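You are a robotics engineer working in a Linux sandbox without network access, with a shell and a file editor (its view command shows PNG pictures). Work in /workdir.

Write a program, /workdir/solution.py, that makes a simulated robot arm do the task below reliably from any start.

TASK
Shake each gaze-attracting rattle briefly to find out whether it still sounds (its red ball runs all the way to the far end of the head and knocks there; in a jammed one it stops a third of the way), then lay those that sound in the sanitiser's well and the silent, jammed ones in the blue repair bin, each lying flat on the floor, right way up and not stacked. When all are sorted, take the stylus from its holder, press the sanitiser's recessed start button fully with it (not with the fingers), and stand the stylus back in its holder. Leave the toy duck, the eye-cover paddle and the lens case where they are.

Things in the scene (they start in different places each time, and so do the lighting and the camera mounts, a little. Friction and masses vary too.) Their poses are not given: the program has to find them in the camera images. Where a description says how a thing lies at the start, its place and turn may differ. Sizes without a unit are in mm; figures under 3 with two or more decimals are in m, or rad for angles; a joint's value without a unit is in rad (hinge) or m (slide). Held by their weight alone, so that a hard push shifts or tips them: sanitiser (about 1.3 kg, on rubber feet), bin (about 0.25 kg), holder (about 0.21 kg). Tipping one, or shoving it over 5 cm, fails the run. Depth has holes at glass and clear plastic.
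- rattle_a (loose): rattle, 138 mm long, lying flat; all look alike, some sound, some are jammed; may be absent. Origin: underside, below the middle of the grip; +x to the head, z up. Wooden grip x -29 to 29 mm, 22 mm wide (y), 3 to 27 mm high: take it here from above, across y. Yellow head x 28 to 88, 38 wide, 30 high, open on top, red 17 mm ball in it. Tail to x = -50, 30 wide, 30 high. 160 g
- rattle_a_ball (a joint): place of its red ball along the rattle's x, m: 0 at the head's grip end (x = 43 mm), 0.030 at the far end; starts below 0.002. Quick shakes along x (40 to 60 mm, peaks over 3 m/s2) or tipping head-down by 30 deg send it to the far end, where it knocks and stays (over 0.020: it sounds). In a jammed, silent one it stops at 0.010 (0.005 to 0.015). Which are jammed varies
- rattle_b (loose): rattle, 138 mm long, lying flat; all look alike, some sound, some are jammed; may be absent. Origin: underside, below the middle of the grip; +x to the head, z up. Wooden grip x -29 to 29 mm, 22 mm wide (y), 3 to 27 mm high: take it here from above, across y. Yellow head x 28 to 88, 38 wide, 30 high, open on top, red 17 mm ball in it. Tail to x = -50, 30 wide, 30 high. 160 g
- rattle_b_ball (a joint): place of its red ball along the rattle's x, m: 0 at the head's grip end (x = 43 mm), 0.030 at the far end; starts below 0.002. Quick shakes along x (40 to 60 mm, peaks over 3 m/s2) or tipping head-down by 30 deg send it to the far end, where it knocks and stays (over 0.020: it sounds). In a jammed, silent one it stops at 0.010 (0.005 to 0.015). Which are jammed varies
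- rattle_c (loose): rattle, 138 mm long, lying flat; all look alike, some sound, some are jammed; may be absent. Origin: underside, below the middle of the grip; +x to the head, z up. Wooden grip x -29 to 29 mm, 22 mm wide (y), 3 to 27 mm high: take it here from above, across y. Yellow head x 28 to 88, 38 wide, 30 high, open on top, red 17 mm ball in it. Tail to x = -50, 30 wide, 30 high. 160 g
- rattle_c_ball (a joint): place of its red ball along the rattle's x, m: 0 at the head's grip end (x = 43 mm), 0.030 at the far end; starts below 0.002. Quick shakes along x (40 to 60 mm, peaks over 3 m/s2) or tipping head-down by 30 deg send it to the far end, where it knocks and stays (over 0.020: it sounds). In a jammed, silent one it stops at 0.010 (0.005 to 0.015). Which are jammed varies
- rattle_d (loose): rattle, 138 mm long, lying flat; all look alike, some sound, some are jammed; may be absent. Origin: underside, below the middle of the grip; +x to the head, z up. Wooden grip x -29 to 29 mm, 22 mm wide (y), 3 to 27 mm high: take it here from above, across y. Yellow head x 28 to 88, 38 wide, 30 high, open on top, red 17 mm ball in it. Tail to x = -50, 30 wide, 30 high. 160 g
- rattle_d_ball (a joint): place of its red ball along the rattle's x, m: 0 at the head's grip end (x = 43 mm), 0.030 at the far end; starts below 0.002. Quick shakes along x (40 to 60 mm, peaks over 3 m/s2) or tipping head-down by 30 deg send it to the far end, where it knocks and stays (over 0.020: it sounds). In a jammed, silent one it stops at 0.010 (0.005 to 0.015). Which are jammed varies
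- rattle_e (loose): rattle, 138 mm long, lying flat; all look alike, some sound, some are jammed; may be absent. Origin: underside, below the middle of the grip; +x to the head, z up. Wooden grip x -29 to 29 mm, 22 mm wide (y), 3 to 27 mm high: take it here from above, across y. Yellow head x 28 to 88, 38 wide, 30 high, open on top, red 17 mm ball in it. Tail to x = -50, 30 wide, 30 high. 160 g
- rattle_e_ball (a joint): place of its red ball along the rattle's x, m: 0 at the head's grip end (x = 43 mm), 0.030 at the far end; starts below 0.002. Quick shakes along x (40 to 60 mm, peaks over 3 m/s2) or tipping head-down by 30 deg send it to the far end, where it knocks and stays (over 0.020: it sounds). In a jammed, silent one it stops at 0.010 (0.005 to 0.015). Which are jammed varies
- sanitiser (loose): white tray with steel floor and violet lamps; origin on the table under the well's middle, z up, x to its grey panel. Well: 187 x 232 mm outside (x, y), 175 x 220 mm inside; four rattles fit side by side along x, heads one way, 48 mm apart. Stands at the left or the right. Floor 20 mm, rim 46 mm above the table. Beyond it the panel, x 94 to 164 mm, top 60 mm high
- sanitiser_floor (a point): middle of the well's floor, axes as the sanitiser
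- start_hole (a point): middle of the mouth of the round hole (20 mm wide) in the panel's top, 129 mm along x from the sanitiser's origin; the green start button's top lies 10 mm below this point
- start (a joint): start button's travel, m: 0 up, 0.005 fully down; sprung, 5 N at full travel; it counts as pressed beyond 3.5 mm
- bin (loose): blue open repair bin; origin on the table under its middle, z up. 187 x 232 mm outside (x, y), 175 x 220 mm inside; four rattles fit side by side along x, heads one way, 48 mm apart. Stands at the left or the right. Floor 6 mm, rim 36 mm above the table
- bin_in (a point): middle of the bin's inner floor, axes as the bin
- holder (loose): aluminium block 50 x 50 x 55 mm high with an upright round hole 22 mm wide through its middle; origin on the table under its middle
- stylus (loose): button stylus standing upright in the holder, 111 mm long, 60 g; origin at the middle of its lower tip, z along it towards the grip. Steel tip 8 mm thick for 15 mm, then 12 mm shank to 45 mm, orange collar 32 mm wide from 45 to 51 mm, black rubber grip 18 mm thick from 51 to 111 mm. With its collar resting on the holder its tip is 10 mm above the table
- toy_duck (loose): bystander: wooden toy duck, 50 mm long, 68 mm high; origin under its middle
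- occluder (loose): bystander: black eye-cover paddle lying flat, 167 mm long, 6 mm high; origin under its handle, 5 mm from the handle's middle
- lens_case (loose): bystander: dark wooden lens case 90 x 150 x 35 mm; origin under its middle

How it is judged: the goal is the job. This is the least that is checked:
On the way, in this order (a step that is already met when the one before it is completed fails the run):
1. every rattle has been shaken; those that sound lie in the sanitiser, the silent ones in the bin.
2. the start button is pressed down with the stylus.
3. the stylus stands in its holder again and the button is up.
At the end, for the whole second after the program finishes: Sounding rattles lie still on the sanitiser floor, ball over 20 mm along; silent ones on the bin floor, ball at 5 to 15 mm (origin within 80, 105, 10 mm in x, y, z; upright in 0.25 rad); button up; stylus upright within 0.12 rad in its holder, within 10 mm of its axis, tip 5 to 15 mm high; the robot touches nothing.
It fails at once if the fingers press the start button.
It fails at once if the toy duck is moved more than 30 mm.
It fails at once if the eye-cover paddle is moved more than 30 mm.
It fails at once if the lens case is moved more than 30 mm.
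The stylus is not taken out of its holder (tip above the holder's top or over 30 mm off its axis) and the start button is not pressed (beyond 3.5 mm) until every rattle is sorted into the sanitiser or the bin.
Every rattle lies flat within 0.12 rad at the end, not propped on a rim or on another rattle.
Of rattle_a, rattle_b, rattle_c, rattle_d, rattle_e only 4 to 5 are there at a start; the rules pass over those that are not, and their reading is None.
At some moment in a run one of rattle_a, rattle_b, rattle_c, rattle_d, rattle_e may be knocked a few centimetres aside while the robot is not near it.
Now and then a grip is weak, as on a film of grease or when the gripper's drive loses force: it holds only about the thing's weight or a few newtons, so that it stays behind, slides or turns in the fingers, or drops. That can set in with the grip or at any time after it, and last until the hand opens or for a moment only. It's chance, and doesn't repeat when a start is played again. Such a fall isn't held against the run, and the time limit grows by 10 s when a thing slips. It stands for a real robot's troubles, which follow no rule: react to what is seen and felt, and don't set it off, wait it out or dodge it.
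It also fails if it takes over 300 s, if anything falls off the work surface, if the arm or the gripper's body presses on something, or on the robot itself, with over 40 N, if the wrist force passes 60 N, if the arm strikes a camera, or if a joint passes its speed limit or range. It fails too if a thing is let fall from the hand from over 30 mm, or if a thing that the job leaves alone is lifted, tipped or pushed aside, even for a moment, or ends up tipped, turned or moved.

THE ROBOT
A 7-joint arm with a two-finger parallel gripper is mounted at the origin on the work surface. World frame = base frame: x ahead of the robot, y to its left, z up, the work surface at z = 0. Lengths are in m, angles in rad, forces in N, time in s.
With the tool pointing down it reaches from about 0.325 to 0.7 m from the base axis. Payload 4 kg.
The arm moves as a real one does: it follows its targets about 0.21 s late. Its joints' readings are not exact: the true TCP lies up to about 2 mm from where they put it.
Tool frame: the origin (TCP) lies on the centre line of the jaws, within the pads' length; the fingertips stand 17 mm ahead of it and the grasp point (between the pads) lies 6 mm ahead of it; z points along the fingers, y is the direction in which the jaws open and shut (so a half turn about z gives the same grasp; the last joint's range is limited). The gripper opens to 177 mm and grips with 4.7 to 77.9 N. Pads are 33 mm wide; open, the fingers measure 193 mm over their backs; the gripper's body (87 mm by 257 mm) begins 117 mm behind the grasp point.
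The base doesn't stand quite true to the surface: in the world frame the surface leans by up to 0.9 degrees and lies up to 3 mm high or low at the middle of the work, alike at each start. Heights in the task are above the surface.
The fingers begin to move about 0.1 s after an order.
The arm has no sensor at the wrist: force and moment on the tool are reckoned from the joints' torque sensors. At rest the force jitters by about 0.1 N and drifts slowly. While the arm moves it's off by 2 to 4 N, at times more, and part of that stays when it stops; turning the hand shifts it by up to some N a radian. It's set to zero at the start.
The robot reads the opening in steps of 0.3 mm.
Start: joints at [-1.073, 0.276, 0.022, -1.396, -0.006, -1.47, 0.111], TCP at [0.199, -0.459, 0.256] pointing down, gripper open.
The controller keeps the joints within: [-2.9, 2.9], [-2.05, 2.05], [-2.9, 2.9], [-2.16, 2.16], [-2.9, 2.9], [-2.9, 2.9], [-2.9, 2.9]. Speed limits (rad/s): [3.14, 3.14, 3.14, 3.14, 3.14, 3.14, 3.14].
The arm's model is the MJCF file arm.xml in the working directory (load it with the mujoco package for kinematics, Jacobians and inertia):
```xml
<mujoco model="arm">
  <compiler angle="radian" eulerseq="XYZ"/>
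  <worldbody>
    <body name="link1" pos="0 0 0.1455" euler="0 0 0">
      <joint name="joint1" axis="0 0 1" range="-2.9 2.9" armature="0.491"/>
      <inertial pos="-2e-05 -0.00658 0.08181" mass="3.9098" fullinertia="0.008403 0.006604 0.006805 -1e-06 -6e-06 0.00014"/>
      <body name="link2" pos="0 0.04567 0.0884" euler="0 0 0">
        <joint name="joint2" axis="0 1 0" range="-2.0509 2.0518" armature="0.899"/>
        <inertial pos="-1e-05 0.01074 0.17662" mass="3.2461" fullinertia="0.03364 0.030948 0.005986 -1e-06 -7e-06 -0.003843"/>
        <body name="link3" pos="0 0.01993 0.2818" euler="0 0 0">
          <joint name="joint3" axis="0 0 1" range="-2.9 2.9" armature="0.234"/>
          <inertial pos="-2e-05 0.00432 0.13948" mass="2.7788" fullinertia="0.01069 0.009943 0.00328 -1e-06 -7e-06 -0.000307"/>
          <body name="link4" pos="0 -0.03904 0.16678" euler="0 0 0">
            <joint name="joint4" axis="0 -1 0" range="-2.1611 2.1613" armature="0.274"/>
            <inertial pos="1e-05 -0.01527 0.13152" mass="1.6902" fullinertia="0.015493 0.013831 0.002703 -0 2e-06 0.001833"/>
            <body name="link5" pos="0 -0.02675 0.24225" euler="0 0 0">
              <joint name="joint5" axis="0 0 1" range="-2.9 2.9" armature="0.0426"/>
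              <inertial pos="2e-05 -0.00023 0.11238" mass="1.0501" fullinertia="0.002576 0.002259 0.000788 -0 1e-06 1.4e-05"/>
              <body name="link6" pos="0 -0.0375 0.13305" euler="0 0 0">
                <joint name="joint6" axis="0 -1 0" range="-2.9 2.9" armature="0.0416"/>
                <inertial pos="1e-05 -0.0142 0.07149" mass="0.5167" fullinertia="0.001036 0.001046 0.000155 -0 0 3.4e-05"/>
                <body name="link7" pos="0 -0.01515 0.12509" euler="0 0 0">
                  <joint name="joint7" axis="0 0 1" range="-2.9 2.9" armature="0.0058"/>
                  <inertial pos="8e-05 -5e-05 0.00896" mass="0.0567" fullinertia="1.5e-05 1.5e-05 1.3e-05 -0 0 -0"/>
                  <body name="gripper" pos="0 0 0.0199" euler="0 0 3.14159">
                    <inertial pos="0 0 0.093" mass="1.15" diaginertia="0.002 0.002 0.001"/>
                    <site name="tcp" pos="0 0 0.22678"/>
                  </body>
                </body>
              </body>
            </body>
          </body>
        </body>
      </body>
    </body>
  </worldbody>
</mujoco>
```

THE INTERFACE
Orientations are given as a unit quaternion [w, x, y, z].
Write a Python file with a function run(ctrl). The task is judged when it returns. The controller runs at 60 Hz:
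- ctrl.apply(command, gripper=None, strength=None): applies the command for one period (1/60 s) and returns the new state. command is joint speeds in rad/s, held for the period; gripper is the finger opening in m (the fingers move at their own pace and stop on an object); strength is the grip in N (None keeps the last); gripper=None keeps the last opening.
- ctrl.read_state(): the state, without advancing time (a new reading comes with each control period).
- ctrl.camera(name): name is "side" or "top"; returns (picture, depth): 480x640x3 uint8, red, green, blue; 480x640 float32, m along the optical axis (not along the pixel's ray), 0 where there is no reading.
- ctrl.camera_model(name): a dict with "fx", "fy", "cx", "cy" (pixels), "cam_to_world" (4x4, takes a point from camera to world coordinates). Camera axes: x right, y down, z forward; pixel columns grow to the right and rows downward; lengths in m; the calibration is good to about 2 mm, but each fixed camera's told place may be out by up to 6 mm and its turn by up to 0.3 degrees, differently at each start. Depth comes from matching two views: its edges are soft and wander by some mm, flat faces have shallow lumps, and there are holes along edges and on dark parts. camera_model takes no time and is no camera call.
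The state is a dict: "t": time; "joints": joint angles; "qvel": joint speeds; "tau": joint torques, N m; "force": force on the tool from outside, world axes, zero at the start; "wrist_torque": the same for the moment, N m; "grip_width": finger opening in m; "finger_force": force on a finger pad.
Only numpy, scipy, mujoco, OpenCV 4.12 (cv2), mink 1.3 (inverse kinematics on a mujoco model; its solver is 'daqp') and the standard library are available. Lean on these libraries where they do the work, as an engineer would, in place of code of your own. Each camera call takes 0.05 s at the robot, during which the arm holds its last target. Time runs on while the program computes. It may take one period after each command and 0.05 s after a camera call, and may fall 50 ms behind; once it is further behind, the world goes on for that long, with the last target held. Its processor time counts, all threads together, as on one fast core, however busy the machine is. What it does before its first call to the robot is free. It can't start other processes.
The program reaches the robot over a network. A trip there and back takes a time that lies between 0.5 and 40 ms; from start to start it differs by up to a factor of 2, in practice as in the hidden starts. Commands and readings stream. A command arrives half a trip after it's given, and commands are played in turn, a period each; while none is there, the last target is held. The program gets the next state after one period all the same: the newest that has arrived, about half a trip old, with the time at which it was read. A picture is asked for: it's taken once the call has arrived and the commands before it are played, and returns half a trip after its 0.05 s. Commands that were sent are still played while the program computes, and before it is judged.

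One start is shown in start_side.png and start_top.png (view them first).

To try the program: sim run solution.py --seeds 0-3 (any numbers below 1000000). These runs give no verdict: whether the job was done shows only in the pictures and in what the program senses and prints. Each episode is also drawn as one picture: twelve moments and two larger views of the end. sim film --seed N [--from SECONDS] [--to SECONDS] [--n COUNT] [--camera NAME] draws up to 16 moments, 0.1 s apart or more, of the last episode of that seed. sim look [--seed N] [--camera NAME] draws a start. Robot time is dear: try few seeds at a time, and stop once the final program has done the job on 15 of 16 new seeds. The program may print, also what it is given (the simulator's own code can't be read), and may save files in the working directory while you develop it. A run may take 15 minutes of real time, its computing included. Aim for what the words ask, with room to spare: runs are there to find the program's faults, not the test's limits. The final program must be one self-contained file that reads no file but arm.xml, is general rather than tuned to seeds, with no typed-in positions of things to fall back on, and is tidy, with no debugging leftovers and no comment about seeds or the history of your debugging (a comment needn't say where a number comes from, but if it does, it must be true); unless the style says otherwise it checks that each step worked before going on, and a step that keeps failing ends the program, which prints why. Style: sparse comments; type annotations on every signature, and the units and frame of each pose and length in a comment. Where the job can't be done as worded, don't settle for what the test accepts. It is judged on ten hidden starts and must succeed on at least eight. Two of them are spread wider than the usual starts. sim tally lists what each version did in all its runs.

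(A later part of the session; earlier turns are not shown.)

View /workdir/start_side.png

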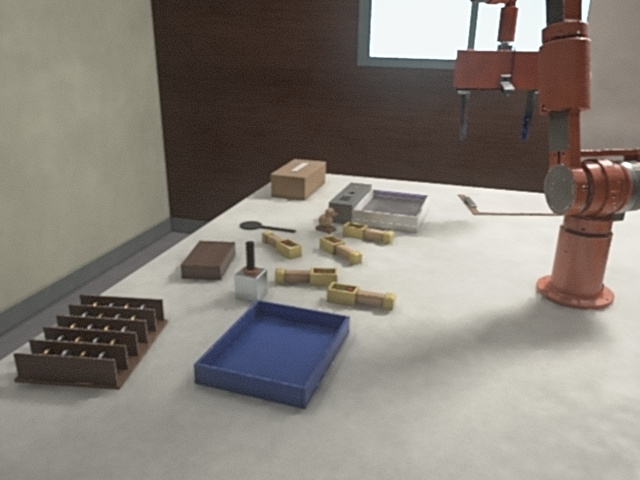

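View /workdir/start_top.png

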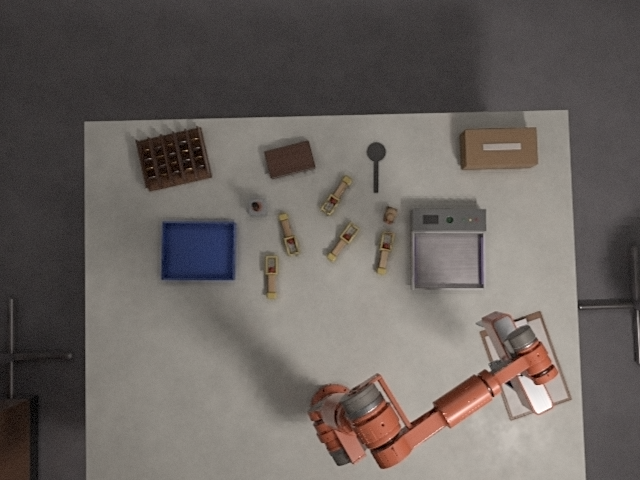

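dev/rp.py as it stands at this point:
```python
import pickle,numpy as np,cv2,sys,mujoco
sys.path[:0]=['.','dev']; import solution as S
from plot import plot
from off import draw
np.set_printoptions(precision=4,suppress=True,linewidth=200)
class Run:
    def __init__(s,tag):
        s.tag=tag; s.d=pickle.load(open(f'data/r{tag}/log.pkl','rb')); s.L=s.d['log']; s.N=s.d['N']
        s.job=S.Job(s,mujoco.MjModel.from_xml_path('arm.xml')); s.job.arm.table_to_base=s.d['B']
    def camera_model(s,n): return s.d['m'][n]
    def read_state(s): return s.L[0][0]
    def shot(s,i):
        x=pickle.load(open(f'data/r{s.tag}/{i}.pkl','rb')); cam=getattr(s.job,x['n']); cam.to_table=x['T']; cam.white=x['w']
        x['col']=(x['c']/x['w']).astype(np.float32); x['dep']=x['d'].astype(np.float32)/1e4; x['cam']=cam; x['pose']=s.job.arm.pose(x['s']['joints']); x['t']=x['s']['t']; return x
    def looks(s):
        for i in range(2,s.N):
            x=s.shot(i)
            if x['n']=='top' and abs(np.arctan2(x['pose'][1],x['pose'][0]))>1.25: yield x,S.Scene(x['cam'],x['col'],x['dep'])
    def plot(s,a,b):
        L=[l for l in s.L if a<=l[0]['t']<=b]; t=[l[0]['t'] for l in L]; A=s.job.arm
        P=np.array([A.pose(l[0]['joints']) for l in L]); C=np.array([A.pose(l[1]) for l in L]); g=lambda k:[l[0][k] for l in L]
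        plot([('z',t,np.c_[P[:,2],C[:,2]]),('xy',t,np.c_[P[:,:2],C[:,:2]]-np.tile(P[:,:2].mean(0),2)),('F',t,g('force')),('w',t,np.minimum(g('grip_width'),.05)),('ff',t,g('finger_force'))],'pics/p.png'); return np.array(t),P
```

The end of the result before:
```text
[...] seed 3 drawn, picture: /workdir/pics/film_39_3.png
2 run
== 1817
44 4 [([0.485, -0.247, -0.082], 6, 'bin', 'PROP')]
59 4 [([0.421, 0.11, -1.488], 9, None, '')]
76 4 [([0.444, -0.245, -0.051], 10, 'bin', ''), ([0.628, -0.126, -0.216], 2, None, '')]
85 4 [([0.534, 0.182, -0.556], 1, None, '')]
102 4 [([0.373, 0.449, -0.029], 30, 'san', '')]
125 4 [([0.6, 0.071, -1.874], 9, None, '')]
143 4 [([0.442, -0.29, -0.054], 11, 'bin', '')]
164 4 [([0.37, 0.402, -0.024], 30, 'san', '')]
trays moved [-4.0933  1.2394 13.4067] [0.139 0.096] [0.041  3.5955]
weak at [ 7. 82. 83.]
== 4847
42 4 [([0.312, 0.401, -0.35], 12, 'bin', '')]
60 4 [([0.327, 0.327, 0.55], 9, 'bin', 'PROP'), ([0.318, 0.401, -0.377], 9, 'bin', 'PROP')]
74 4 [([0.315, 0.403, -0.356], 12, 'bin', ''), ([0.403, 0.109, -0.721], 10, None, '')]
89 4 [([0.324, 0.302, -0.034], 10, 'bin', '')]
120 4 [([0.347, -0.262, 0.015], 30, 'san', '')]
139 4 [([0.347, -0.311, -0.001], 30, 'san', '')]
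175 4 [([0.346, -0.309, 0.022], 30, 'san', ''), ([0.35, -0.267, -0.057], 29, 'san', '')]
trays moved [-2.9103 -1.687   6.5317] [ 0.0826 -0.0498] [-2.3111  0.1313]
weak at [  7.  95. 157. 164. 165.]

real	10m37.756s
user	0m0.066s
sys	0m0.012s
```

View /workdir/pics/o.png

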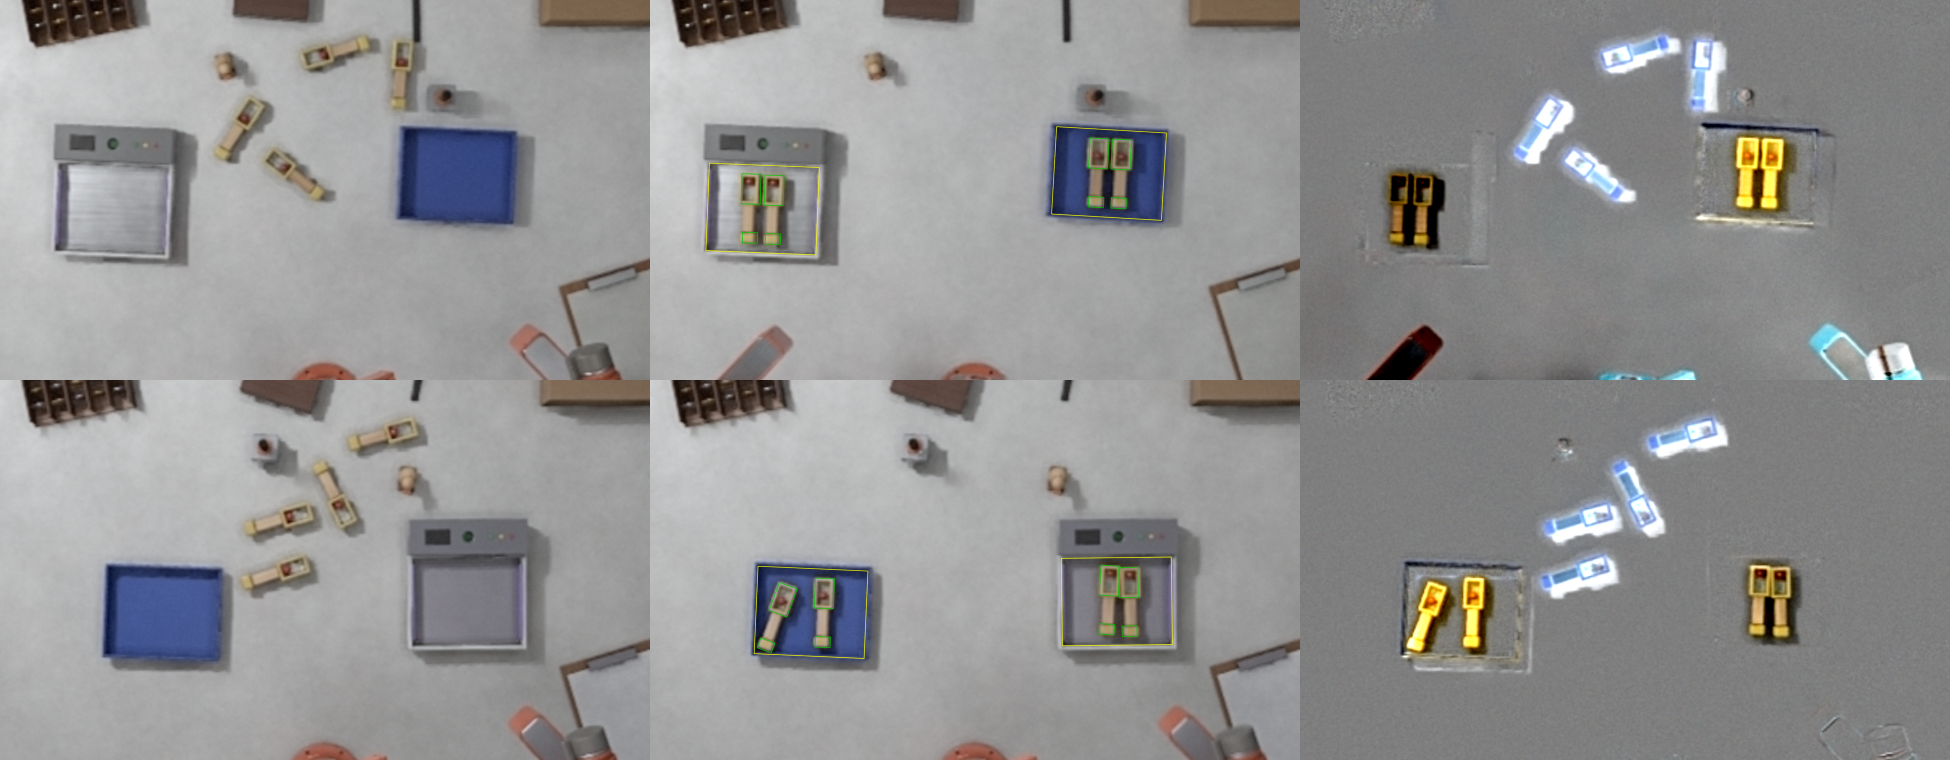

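```bash
cd /workdir; python - <<'E'
import sys; sys.path.insert(0,'dev')
from rp import *
for tag in('1817','4847'):
    r=Run(tag); F=np.array([l[0]['force'] for l in r.L]); T=np.array([l[0]['t'] for l in r.L]); k=F[:,2]>22; print(tag,[(t,F[k&(T.round()==t),2].max().round()) for t in np.unique(T[k].round())])
r.plot(152,170)
E
sim film --seed 3 --from 39.5 --to 42.5 --n 12 --camera side
```

View /workdir/pics/p.png

```text
1817 [(np.float64(42.0), np.float64(31.0)), (np.float64(118.0), np.float64(35.0))]
4847 [(np.float64(57.0), np.float64(22.0)), (np.float64(58.0), np.float64(40.0))]
picture: /workdir/pics/part_0_3.png
```

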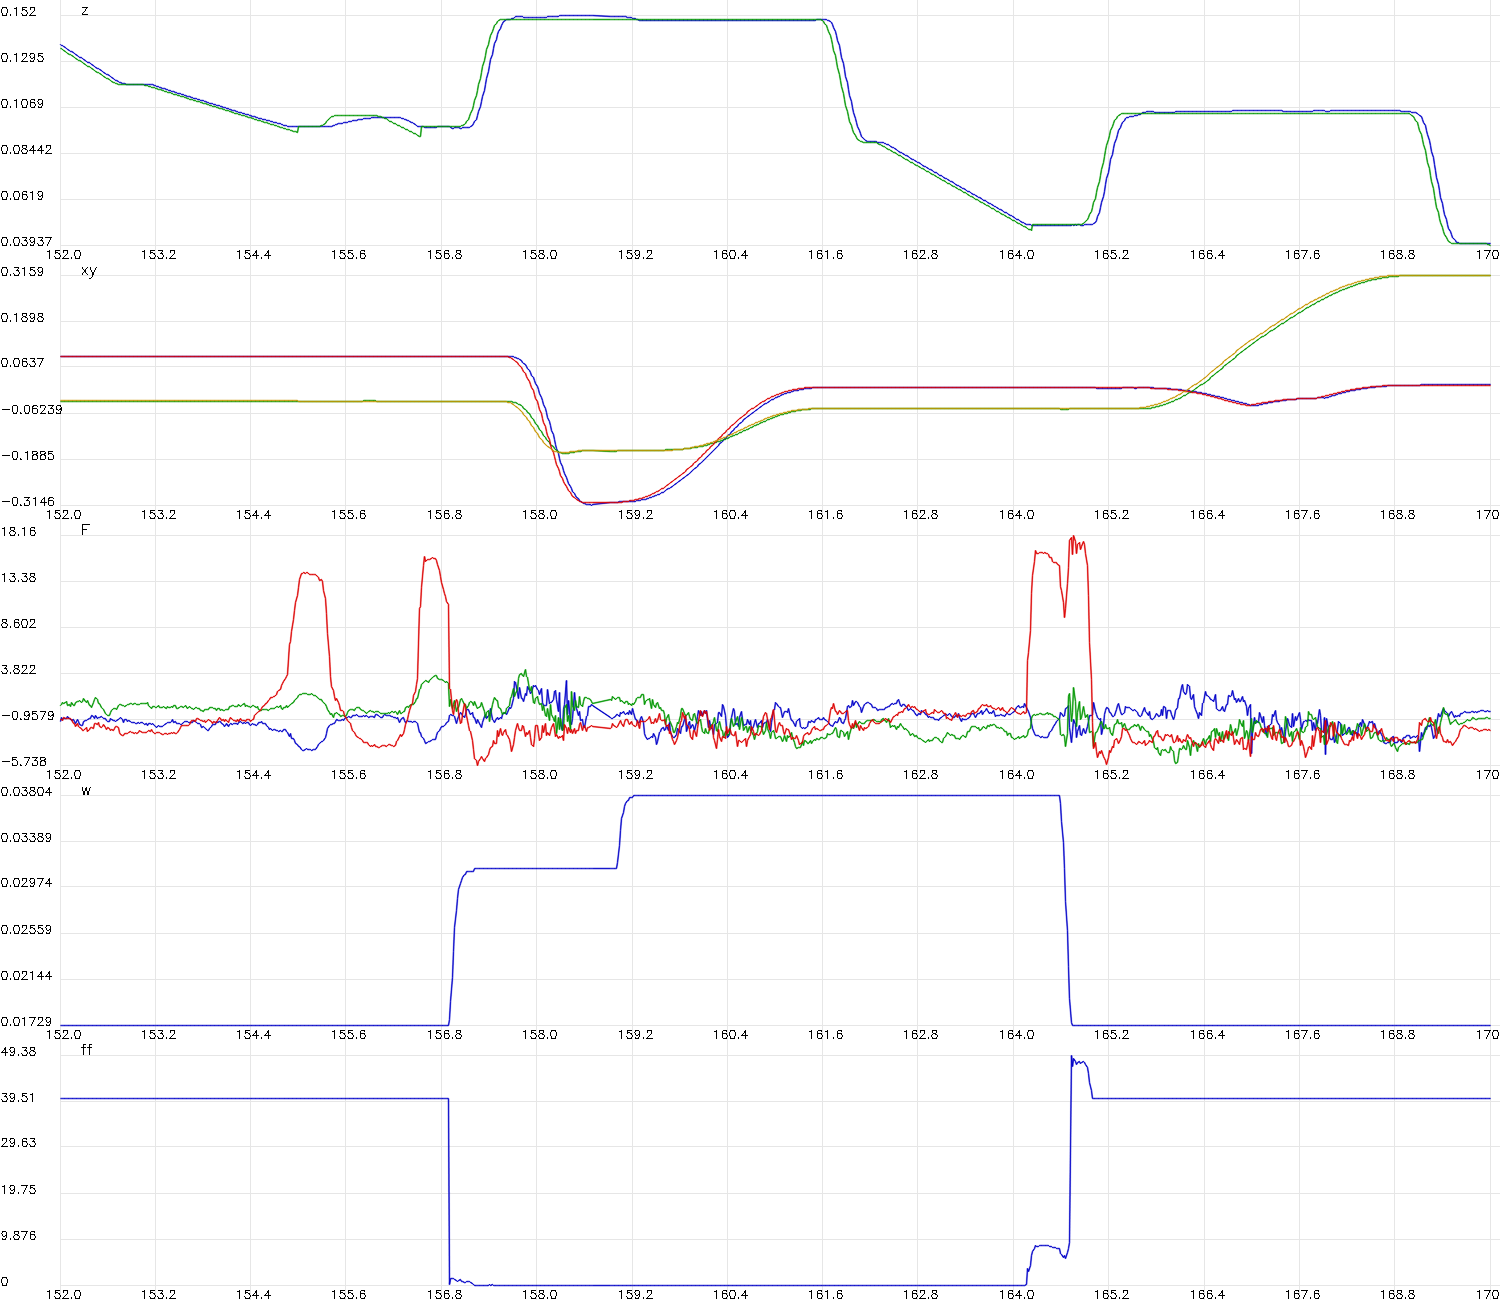

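View /workdir/pics/part_0_3.png

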